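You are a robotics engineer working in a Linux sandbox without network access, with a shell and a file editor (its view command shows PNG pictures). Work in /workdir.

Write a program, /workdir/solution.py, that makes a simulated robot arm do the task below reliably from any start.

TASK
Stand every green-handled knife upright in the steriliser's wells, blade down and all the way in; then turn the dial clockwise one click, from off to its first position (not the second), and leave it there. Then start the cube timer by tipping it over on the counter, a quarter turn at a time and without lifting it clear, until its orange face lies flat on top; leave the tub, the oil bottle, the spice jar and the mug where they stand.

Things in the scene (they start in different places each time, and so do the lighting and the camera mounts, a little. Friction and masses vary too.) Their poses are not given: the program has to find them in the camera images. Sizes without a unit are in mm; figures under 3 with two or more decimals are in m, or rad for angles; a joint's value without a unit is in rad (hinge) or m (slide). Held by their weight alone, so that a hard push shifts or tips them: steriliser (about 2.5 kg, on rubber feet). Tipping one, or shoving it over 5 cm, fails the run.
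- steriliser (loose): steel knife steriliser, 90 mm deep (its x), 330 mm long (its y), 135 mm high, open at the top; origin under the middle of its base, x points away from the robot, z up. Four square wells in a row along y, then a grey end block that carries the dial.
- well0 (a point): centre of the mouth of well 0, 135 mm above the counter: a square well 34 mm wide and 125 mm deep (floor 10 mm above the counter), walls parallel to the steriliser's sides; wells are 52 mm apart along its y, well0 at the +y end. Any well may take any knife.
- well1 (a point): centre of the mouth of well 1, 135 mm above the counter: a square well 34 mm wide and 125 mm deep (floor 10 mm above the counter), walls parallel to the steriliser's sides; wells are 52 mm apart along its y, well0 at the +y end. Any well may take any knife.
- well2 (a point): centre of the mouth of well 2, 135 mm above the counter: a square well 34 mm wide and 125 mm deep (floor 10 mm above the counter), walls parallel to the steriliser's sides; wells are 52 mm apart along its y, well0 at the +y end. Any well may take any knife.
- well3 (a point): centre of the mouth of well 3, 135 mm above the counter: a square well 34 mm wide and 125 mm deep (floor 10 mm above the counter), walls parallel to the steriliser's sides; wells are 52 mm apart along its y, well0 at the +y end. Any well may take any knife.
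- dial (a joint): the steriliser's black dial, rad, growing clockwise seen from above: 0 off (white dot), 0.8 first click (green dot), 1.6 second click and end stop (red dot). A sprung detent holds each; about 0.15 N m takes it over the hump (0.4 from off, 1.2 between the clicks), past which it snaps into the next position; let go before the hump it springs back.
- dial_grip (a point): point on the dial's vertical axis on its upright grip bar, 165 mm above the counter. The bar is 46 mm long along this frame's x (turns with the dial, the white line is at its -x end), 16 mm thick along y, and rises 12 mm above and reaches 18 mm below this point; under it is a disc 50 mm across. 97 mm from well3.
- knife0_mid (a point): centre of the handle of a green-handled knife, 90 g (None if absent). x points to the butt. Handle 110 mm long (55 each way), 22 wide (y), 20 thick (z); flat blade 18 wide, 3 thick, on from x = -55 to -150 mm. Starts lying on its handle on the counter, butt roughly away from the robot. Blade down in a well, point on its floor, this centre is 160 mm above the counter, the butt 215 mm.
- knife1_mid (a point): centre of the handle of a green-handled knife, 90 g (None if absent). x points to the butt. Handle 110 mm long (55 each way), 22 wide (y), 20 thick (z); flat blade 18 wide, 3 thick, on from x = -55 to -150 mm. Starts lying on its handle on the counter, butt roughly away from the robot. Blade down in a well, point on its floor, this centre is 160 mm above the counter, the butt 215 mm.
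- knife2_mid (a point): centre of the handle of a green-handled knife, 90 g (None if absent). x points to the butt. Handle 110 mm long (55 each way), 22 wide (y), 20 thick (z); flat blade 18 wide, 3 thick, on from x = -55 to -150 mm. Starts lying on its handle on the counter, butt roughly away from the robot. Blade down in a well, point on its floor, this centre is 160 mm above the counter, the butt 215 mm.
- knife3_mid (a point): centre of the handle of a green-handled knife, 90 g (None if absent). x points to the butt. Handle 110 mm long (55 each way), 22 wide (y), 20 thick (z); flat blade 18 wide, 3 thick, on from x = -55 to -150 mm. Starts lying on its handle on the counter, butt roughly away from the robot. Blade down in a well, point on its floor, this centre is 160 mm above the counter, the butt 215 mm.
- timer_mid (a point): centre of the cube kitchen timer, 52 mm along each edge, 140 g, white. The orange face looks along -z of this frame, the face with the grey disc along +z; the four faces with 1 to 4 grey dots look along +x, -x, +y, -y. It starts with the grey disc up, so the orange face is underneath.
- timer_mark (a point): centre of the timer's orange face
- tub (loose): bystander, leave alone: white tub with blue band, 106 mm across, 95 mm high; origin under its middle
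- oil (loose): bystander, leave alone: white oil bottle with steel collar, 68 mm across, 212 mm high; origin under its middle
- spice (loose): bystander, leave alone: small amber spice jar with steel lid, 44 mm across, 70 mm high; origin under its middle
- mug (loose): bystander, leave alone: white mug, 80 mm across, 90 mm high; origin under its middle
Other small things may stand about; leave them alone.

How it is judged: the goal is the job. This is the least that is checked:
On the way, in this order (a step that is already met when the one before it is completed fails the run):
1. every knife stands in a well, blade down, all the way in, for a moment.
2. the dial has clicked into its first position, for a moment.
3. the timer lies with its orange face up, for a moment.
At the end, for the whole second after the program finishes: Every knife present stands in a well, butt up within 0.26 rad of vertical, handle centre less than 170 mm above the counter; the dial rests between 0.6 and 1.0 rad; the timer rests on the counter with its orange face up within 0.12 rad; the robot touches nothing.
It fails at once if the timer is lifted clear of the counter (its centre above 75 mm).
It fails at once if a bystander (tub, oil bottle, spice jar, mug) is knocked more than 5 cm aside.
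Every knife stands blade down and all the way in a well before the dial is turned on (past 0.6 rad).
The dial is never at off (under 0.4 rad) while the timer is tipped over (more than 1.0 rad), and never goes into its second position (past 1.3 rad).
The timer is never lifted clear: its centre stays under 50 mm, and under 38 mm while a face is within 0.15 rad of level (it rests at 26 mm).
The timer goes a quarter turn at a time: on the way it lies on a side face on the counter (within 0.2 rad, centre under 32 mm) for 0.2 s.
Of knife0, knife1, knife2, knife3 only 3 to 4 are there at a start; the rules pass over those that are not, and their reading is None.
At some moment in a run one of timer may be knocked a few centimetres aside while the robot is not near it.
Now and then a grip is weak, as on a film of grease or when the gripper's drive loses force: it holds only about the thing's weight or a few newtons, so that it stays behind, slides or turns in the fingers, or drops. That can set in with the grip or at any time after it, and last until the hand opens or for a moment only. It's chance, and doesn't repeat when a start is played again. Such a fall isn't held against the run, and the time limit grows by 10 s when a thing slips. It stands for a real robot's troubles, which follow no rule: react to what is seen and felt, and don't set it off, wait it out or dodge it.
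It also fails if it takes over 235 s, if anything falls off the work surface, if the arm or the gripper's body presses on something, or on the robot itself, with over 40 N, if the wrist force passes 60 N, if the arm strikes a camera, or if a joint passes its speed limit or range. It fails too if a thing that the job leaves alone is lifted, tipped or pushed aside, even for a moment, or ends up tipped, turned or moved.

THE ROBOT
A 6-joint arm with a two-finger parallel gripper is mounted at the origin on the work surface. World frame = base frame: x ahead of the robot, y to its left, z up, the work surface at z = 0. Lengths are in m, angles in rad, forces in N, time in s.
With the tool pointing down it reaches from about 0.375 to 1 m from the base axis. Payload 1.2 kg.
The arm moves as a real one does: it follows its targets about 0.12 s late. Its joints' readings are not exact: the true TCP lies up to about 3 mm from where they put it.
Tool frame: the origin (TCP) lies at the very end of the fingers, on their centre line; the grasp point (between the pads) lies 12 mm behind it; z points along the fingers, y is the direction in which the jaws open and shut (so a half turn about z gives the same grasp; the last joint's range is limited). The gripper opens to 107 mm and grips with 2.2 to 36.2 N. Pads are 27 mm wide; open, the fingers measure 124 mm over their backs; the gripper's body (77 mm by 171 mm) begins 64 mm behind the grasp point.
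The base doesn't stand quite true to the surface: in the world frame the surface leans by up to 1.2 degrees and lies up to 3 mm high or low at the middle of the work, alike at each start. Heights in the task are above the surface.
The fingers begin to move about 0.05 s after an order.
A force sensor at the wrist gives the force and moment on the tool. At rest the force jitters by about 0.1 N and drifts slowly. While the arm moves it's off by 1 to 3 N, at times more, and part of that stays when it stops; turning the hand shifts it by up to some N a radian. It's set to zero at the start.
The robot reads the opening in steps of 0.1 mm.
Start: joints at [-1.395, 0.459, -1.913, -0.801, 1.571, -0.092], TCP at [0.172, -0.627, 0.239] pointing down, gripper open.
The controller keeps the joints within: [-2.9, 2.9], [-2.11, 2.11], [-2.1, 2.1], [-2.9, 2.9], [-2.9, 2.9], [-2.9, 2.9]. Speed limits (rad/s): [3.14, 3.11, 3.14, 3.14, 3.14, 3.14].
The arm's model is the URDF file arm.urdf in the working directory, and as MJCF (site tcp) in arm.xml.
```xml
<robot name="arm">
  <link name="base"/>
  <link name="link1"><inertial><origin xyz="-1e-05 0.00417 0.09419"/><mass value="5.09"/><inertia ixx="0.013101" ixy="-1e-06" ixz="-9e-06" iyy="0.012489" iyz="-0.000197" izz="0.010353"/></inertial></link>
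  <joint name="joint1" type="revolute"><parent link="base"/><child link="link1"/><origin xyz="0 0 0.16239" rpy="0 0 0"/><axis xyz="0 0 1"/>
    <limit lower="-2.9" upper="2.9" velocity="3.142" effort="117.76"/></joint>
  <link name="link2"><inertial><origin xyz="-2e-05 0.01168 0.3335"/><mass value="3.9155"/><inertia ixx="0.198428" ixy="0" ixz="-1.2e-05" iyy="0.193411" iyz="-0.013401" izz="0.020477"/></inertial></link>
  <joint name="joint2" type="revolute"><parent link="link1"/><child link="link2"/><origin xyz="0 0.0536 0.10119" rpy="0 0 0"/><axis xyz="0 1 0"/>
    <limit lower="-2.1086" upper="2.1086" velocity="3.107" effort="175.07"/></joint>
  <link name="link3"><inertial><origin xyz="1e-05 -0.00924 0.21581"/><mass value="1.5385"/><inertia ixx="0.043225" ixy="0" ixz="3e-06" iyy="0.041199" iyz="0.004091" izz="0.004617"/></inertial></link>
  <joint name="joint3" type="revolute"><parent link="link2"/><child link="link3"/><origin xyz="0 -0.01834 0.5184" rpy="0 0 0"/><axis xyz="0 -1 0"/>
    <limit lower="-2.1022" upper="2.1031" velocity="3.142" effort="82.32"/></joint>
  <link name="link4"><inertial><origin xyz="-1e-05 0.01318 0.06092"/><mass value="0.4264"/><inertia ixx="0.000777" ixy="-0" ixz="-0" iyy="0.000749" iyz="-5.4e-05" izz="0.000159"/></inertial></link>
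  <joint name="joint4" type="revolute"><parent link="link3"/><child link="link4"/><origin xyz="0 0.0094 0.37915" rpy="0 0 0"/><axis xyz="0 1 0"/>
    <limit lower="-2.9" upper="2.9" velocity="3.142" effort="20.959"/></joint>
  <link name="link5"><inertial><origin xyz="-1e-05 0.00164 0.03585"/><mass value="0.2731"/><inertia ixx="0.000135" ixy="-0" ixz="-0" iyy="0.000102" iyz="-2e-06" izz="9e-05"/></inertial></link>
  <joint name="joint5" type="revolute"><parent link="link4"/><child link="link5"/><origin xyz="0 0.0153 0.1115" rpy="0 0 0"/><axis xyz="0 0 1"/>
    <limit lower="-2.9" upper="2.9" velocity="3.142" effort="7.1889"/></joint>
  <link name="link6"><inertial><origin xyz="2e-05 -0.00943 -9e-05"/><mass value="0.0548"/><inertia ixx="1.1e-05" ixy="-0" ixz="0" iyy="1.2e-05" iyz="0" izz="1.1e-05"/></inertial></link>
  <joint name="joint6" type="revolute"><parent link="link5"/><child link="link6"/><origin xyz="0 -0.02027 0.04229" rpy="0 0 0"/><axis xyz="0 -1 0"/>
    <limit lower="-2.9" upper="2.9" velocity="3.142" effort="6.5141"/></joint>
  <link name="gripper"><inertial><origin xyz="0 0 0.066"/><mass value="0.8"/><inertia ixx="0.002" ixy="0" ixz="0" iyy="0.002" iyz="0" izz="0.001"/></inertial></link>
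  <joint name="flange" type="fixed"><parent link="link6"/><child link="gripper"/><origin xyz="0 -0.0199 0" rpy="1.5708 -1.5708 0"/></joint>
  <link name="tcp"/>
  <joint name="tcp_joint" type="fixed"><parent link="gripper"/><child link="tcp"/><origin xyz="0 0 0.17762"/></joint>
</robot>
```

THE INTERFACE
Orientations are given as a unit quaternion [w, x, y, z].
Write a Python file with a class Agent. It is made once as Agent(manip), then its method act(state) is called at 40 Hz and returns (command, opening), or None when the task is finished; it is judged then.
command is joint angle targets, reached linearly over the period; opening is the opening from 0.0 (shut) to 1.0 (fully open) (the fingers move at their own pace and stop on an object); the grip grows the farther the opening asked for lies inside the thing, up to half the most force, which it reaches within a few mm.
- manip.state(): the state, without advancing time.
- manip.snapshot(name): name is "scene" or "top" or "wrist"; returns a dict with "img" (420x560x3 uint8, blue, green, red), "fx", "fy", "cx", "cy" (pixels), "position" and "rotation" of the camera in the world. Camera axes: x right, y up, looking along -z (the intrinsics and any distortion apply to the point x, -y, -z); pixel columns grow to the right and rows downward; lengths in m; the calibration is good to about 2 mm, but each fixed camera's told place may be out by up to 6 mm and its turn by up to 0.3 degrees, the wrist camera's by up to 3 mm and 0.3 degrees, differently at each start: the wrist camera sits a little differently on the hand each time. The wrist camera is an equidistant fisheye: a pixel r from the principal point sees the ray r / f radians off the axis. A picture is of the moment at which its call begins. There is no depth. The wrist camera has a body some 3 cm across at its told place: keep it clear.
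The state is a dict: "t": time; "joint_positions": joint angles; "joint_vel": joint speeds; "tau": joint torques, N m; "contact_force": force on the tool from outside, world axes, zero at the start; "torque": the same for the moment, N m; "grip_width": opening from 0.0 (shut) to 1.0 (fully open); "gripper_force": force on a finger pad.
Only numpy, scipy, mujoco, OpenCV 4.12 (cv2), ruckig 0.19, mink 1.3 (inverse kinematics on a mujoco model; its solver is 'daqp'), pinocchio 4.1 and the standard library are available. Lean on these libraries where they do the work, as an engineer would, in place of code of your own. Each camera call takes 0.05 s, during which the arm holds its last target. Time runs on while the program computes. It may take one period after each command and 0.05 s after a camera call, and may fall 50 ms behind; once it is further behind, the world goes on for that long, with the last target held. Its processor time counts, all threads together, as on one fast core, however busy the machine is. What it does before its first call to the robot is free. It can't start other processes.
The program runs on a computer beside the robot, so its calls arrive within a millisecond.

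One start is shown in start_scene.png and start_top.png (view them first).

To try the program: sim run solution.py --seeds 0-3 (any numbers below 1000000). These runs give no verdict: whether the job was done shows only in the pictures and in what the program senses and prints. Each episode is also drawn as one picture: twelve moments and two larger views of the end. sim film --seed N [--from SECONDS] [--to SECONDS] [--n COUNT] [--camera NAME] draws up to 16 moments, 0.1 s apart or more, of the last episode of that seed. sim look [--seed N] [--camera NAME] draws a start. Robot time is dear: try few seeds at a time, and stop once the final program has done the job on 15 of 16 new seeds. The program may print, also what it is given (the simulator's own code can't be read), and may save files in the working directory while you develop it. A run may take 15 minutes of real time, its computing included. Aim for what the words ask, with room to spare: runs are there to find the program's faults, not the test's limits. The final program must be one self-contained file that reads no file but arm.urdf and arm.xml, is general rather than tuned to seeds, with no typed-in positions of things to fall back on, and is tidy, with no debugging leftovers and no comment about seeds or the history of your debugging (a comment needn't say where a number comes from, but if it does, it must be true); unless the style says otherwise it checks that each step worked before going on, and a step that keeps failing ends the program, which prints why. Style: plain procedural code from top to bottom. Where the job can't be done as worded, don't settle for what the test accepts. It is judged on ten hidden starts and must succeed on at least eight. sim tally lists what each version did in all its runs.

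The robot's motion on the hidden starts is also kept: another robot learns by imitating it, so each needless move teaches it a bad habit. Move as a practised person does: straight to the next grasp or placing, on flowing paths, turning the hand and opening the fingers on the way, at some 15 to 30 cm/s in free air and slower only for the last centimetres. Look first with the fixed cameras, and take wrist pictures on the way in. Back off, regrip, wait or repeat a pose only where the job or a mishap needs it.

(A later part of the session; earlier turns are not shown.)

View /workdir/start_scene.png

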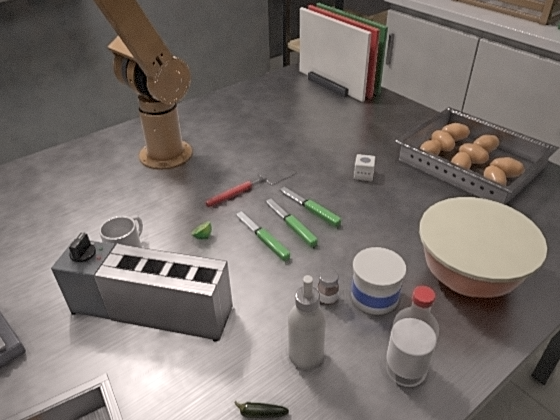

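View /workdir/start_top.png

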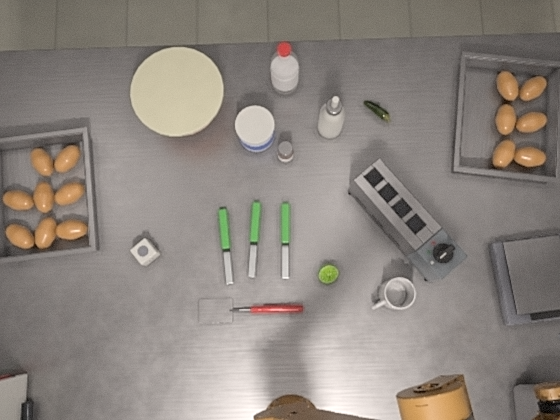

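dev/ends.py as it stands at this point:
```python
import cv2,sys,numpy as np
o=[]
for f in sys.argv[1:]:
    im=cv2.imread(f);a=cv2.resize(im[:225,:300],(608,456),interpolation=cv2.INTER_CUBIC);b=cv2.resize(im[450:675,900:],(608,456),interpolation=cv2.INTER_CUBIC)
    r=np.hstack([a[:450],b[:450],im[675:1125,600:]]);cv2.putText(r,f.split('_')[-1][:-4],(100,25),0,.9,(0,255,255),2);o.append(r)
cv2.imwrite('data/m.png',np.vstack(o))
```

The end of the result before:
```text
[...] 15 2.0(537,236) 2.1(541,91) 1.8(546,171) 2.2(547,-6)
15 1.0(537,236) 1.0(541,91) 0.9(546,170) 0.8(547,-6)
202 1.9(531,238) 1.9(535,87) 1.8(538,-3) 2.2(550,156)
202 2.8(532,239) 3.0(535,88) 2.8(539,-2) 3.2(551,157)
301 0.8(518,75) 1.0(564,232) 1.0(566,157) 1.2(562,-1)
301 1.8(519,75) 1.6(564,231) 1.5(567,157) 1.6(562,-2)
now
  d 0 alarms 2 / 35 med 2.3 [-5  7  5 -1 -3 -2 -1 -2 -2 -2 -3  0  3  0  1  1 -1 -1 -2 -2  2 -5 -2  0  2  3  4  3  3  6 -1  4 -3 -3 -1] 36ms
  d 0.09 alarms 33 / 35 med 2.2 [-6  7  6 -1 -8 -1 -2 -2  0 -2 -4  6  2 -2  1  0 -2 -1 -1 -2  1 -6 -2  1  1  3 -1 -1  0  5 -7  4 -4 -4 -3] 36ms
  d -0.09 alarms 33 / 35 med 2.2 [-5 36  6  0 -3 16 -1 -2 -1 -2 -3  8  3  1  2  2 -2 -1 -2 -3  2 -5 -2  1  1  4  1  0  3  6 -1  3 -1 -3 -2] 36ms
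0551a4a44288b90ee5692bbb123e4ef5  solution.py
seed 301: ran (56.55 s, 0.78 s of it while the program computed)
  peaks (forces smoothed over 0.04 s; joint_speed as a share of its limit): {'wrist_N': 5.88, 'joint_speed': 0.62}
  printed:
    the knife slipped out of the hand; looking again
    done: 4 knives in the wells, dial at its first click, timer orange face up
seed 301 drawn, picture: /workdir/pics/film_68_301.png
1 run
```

```bash
cd /workdir && sim run solution.py --seeds 400-403 | tee data/last.txt; python dev/ends.py $(grep -o '/workdir/pics.*png' data/last.txt)
```

View /workdir/data/m.png

```text
seed 400: ran (44.57 s, 0.44 s of it while the program computed)
  peaks (forces smoothed over 0.04 s; joint_speed as a share of its limit): {'wrist_N': 6.83, 'joint_speed': 0.6}
  printed:
    done: 3 knives in the wells, dial at its first click, timer orange face up
seed 401: ran (48.28 s, 0.68 s of it while the program computed)
  peaks (forces smoothed over 0.04 s; joint_speed as a share of its limit): {'wrist_N': 6.84, 'joint_speed': 0.65}
  printed:
    the knife slipped out of the hand; looking again
    done: 3 knives in the wells, dial at its first click, timer orange face up
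seed 402: ran (44.31 s, 0.48 s of it while the program computed)
  peaks (forces smoothed over 0.04 s; joint_speed as a share of its limit): {'wrist_N': 7.37, 'joint_speed': 0.6}
  printed:
    done: 3 knives in the wells, dial at its first click, timer orange face up
seed 403: ran (43.71 s, 0.46 s of it while the program computed)
  peaks (forces smoothed over 0.04 s; joint_speed as a share of its limit): {'wrist_N': 9.49, 'joint_speed': 0.61}
  printed:
    done: 3 knives in the wells, dial at its first click, timer orange face up
seed 400 drawn, picture: /workdir/pics/film_72_400.png
seed 401 drawn, picture: /workdir/pics/film_72_401.png
seed 402 drawn, picture: /workdir/pics/film_72_402.png
seed 403 drawn, picture: /workdir/pics/film_72_403.png
4 run
```

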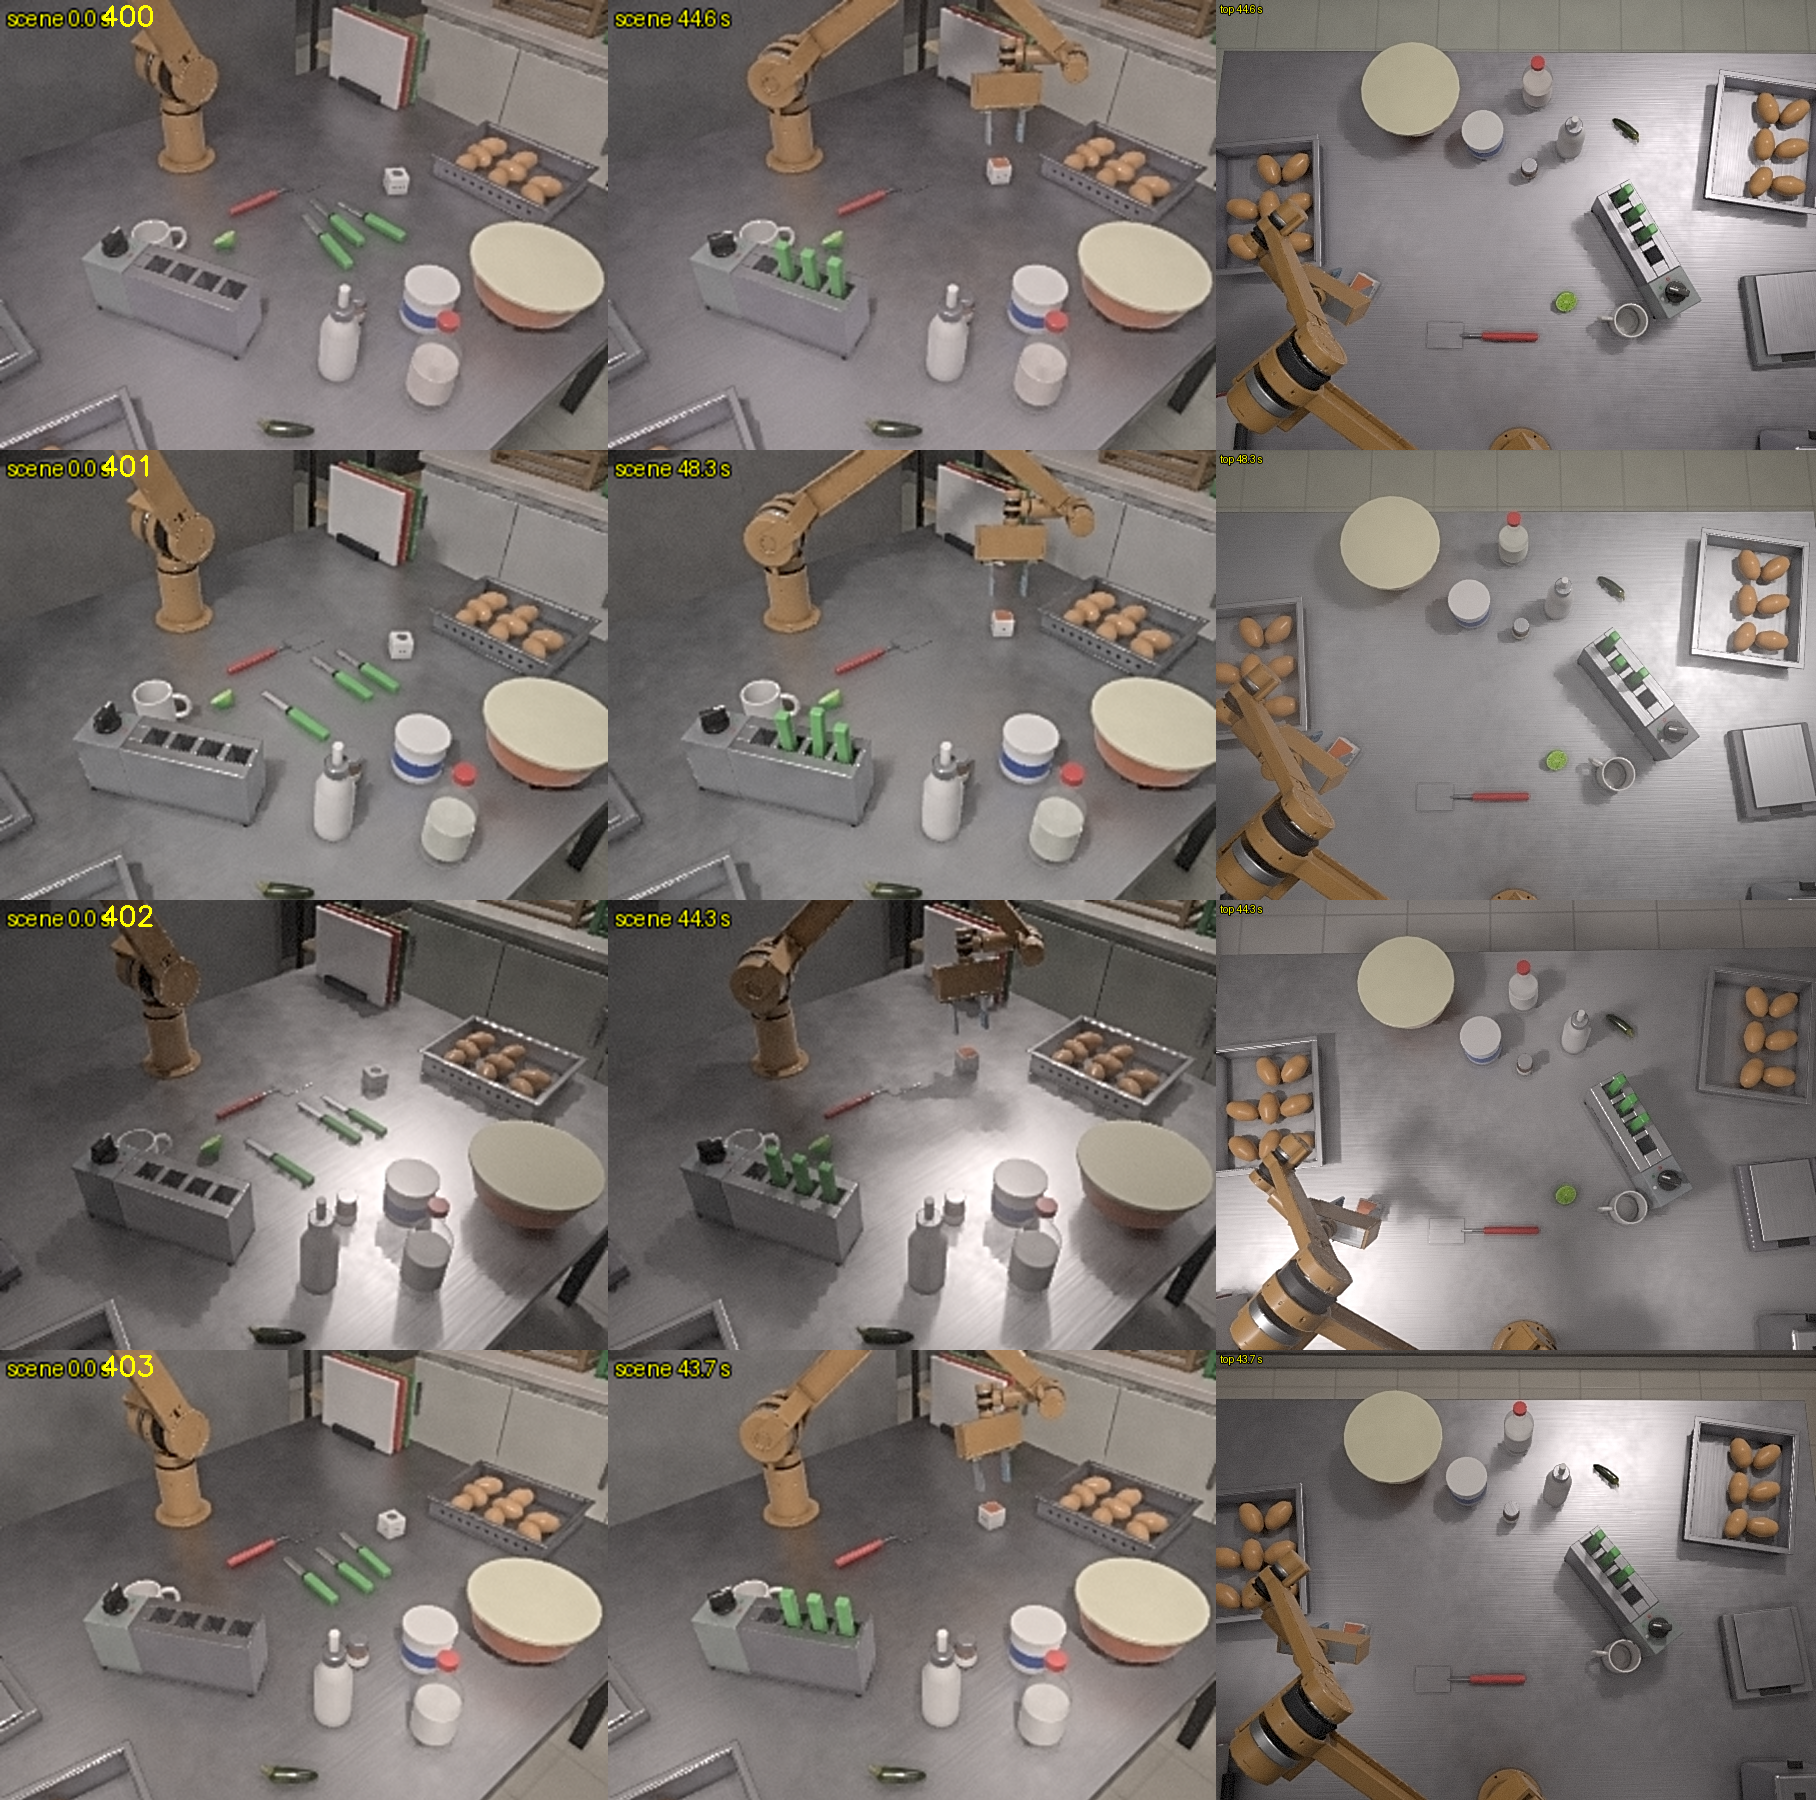

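```bash
cd /workdir && f=$(sim film --seed 401 --from 29.5 --to 31.5 --n 6 --camera wrist | grep -o '/workdir.*png'); cp $f data/m0.png; sim run solution.py --seeds 404-407 | tee data/last.txt; python dev/ends.py $(grep -o '/workdir/pics.*png' data/last.txt)
```

View /workdir/data/m0.png

View /workdir/data/m.png

```text
seed 404: ran (49.15 s, 0.62 s of it while the program computed)
  peaks (forces smoothed over 0.04 s; joint_speed as a share of its limit): {'wrist_N': 6.47, 'joint_speed': 0.6}
  printed:
    the knife moved in the hand or met the rim; aiming again
    done: 3 knives in the wells, dial at its first click, timer orange face up
seed 405: ran (56.25 s, 0.53 s of it while the program computed)
  peaks (forces smoothed over 0.04 s; joint_speed as a share of its limit): {'wrist_N': 17.03, 'joint_speed': 0.67}
  printed:
    the orange face is not up yet; tipping the timer again
    done: 4 knives in the wells, dial at its first click, timer orange face up
seed 406: ran (52.93 s, 0.5 s of it while the program computed)
  peaks (forces smoothed over 0.04 s; joint_speed as a share of its limit): {'wrist_N': 6.91, 'joint_speed': 0.6}
  printed:
    done: 4 knives in the wells, dial at its first click, timer orange face up
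seed 407: ran (52.26 s, 0.56 s of it while the program computed)
  peaks (forces smoothed over 0.04 s; joint_speed as a share of its limit): {'wrist_N': 9.38, 'joint_speed': 0.6}
  printed:
    done: 4 knives in the wells, dial at its first click, timer orange face up
seed 404 drawn, picture: /workdir/pics/film_76_404.png
seed 405 drawn, picture: /workdir/pics/film_76_405.png
seed 406 drawn, picture: /workdir/pics/film_76_406.png
seed 407 drawn, picture: /workdir/pics/film_76_407.png
4 run
```

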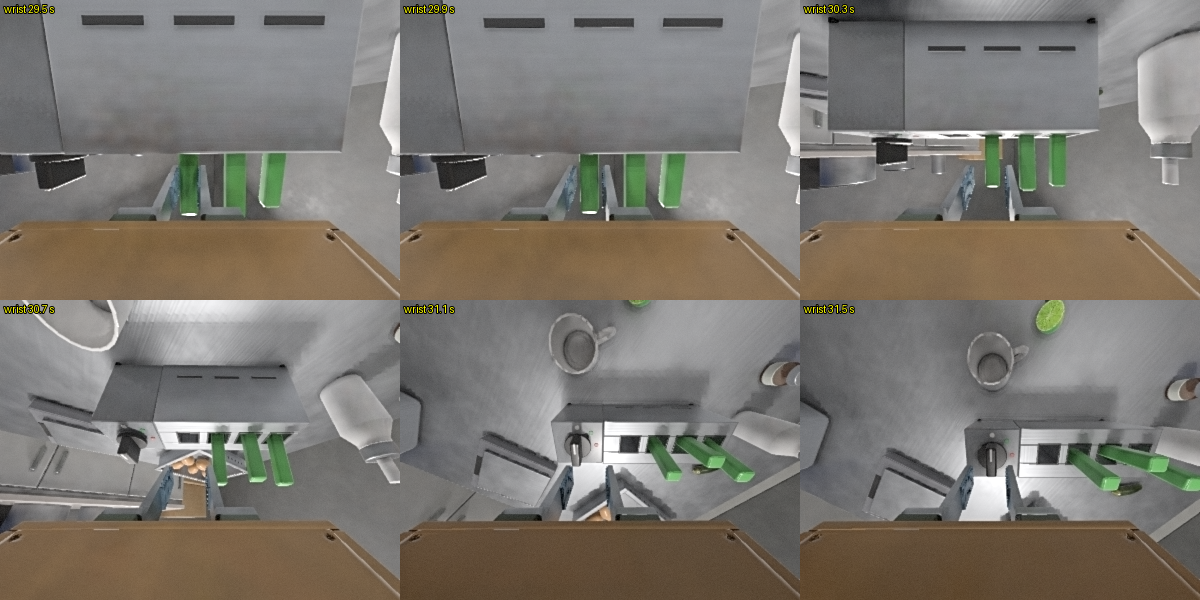

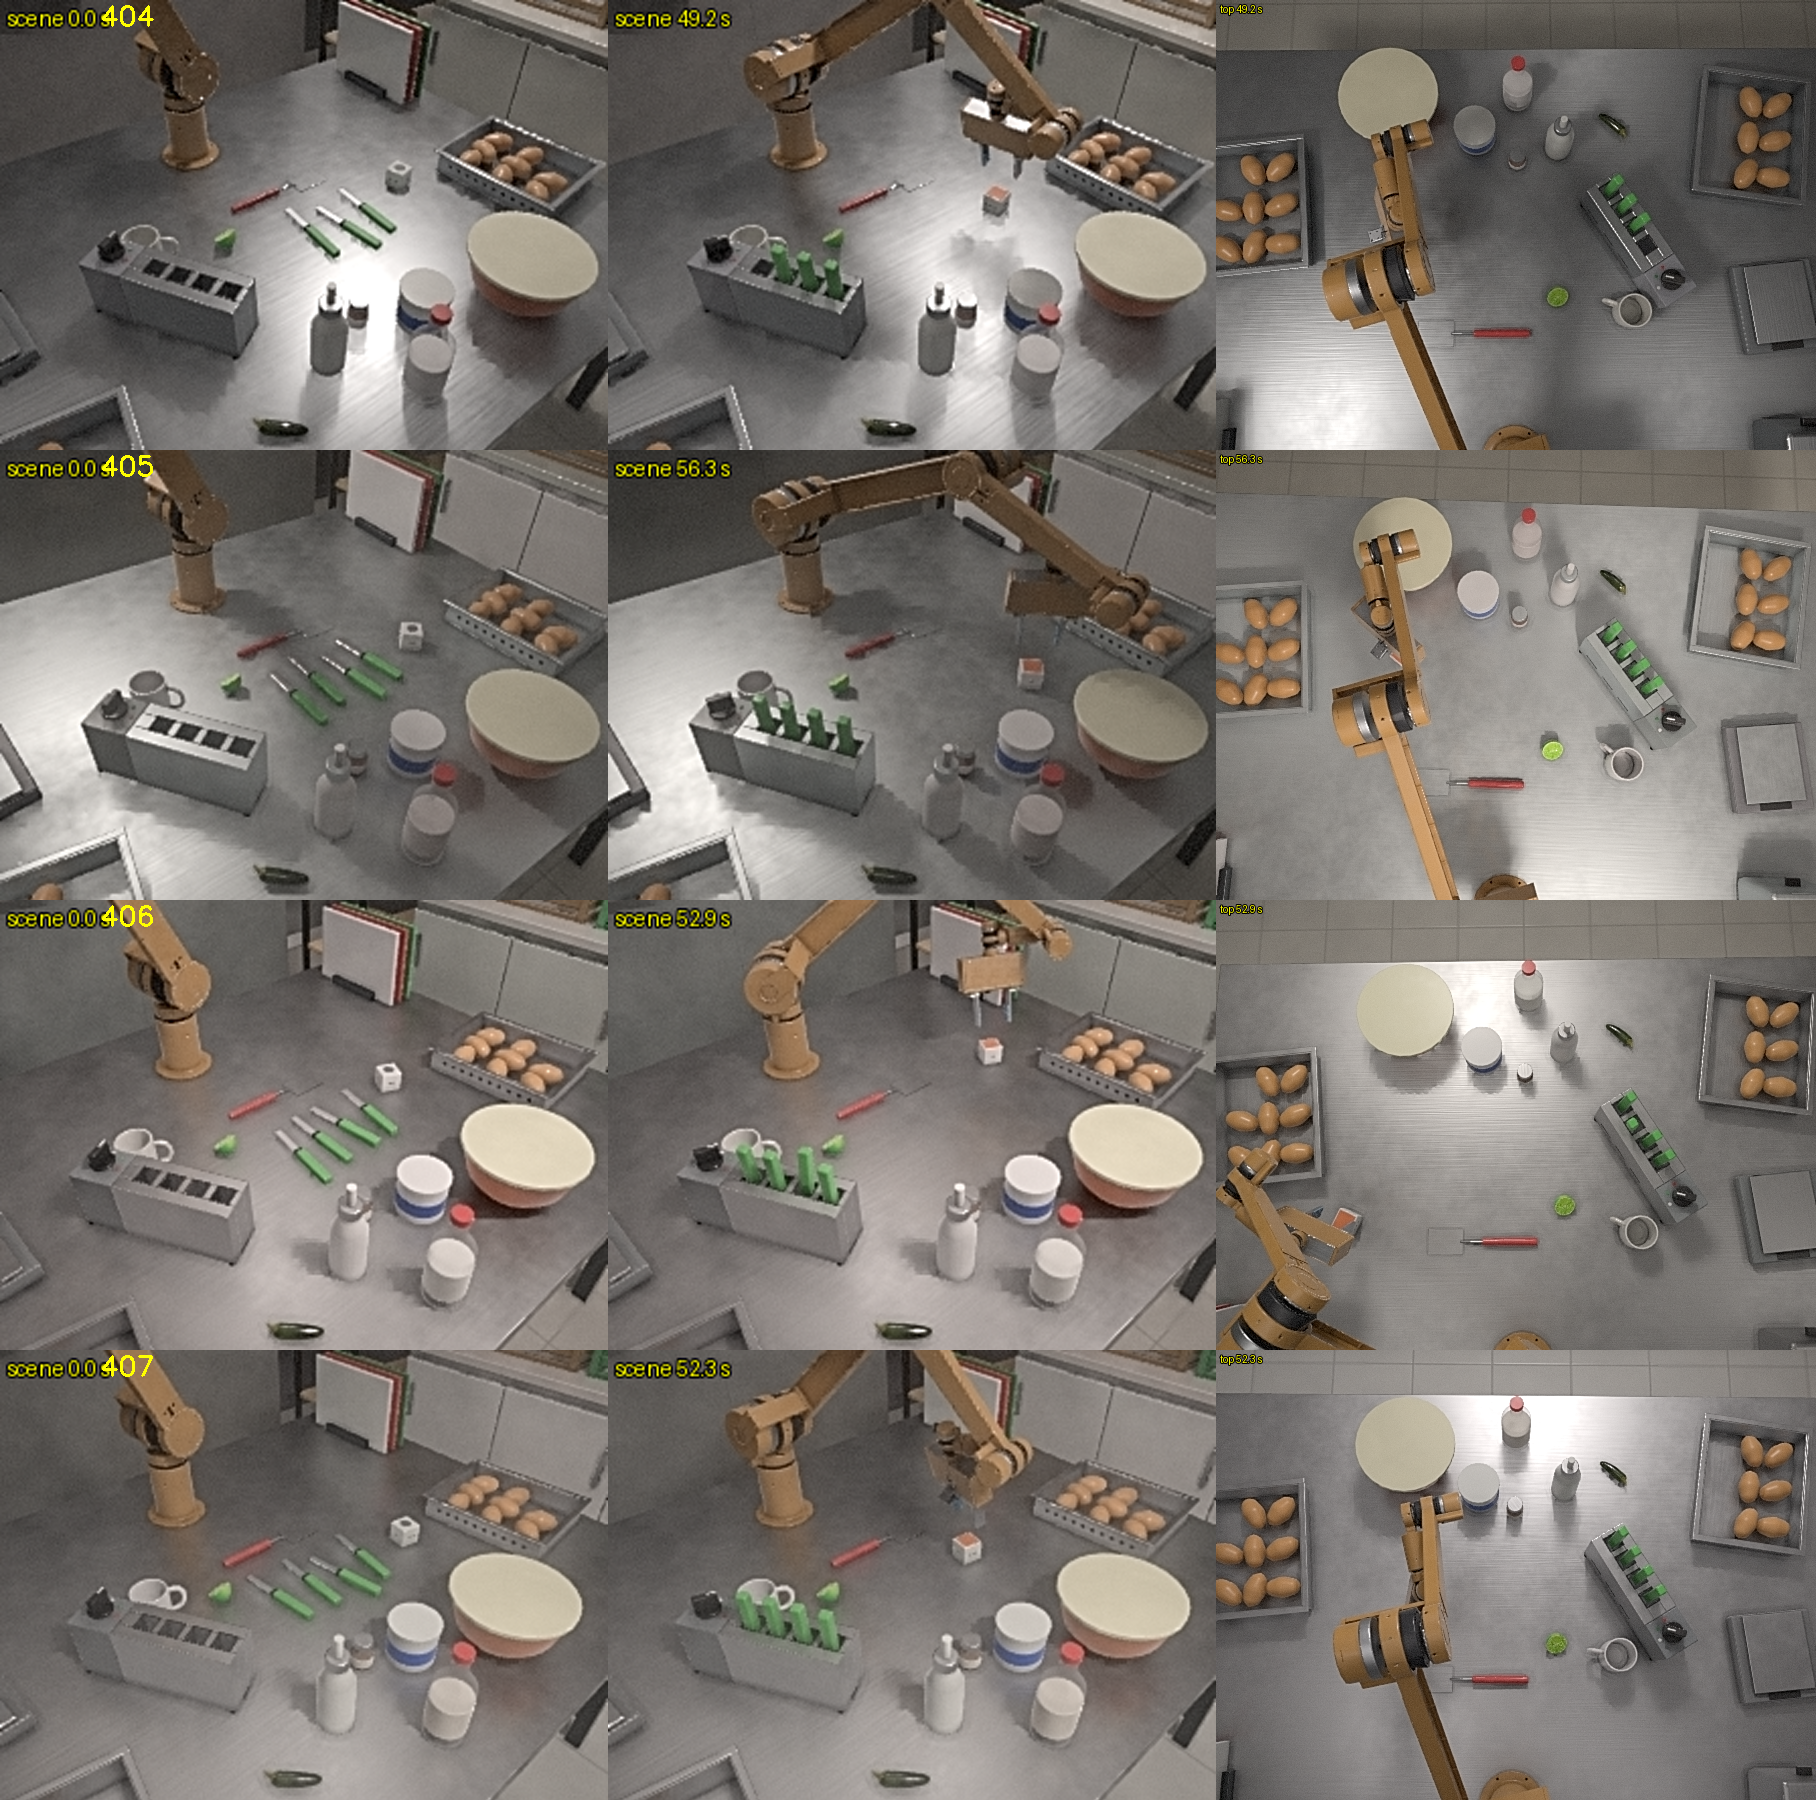

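```bash
cd /workdir && f=$(sim film --seed 405 --from 42.5 --to 55.5 --n 16 --camera wrist | grep -o '/workdir.*png'); cp $f data/m0.png; f=$(sim film --seed 405 --from 42.5 --to 55.5 --n 16 --camera scene | grep -o '/workdir.*png'); cp $f data/m1.png
```

View /workdir/data/m0.png

View /workdir/data/m1.png

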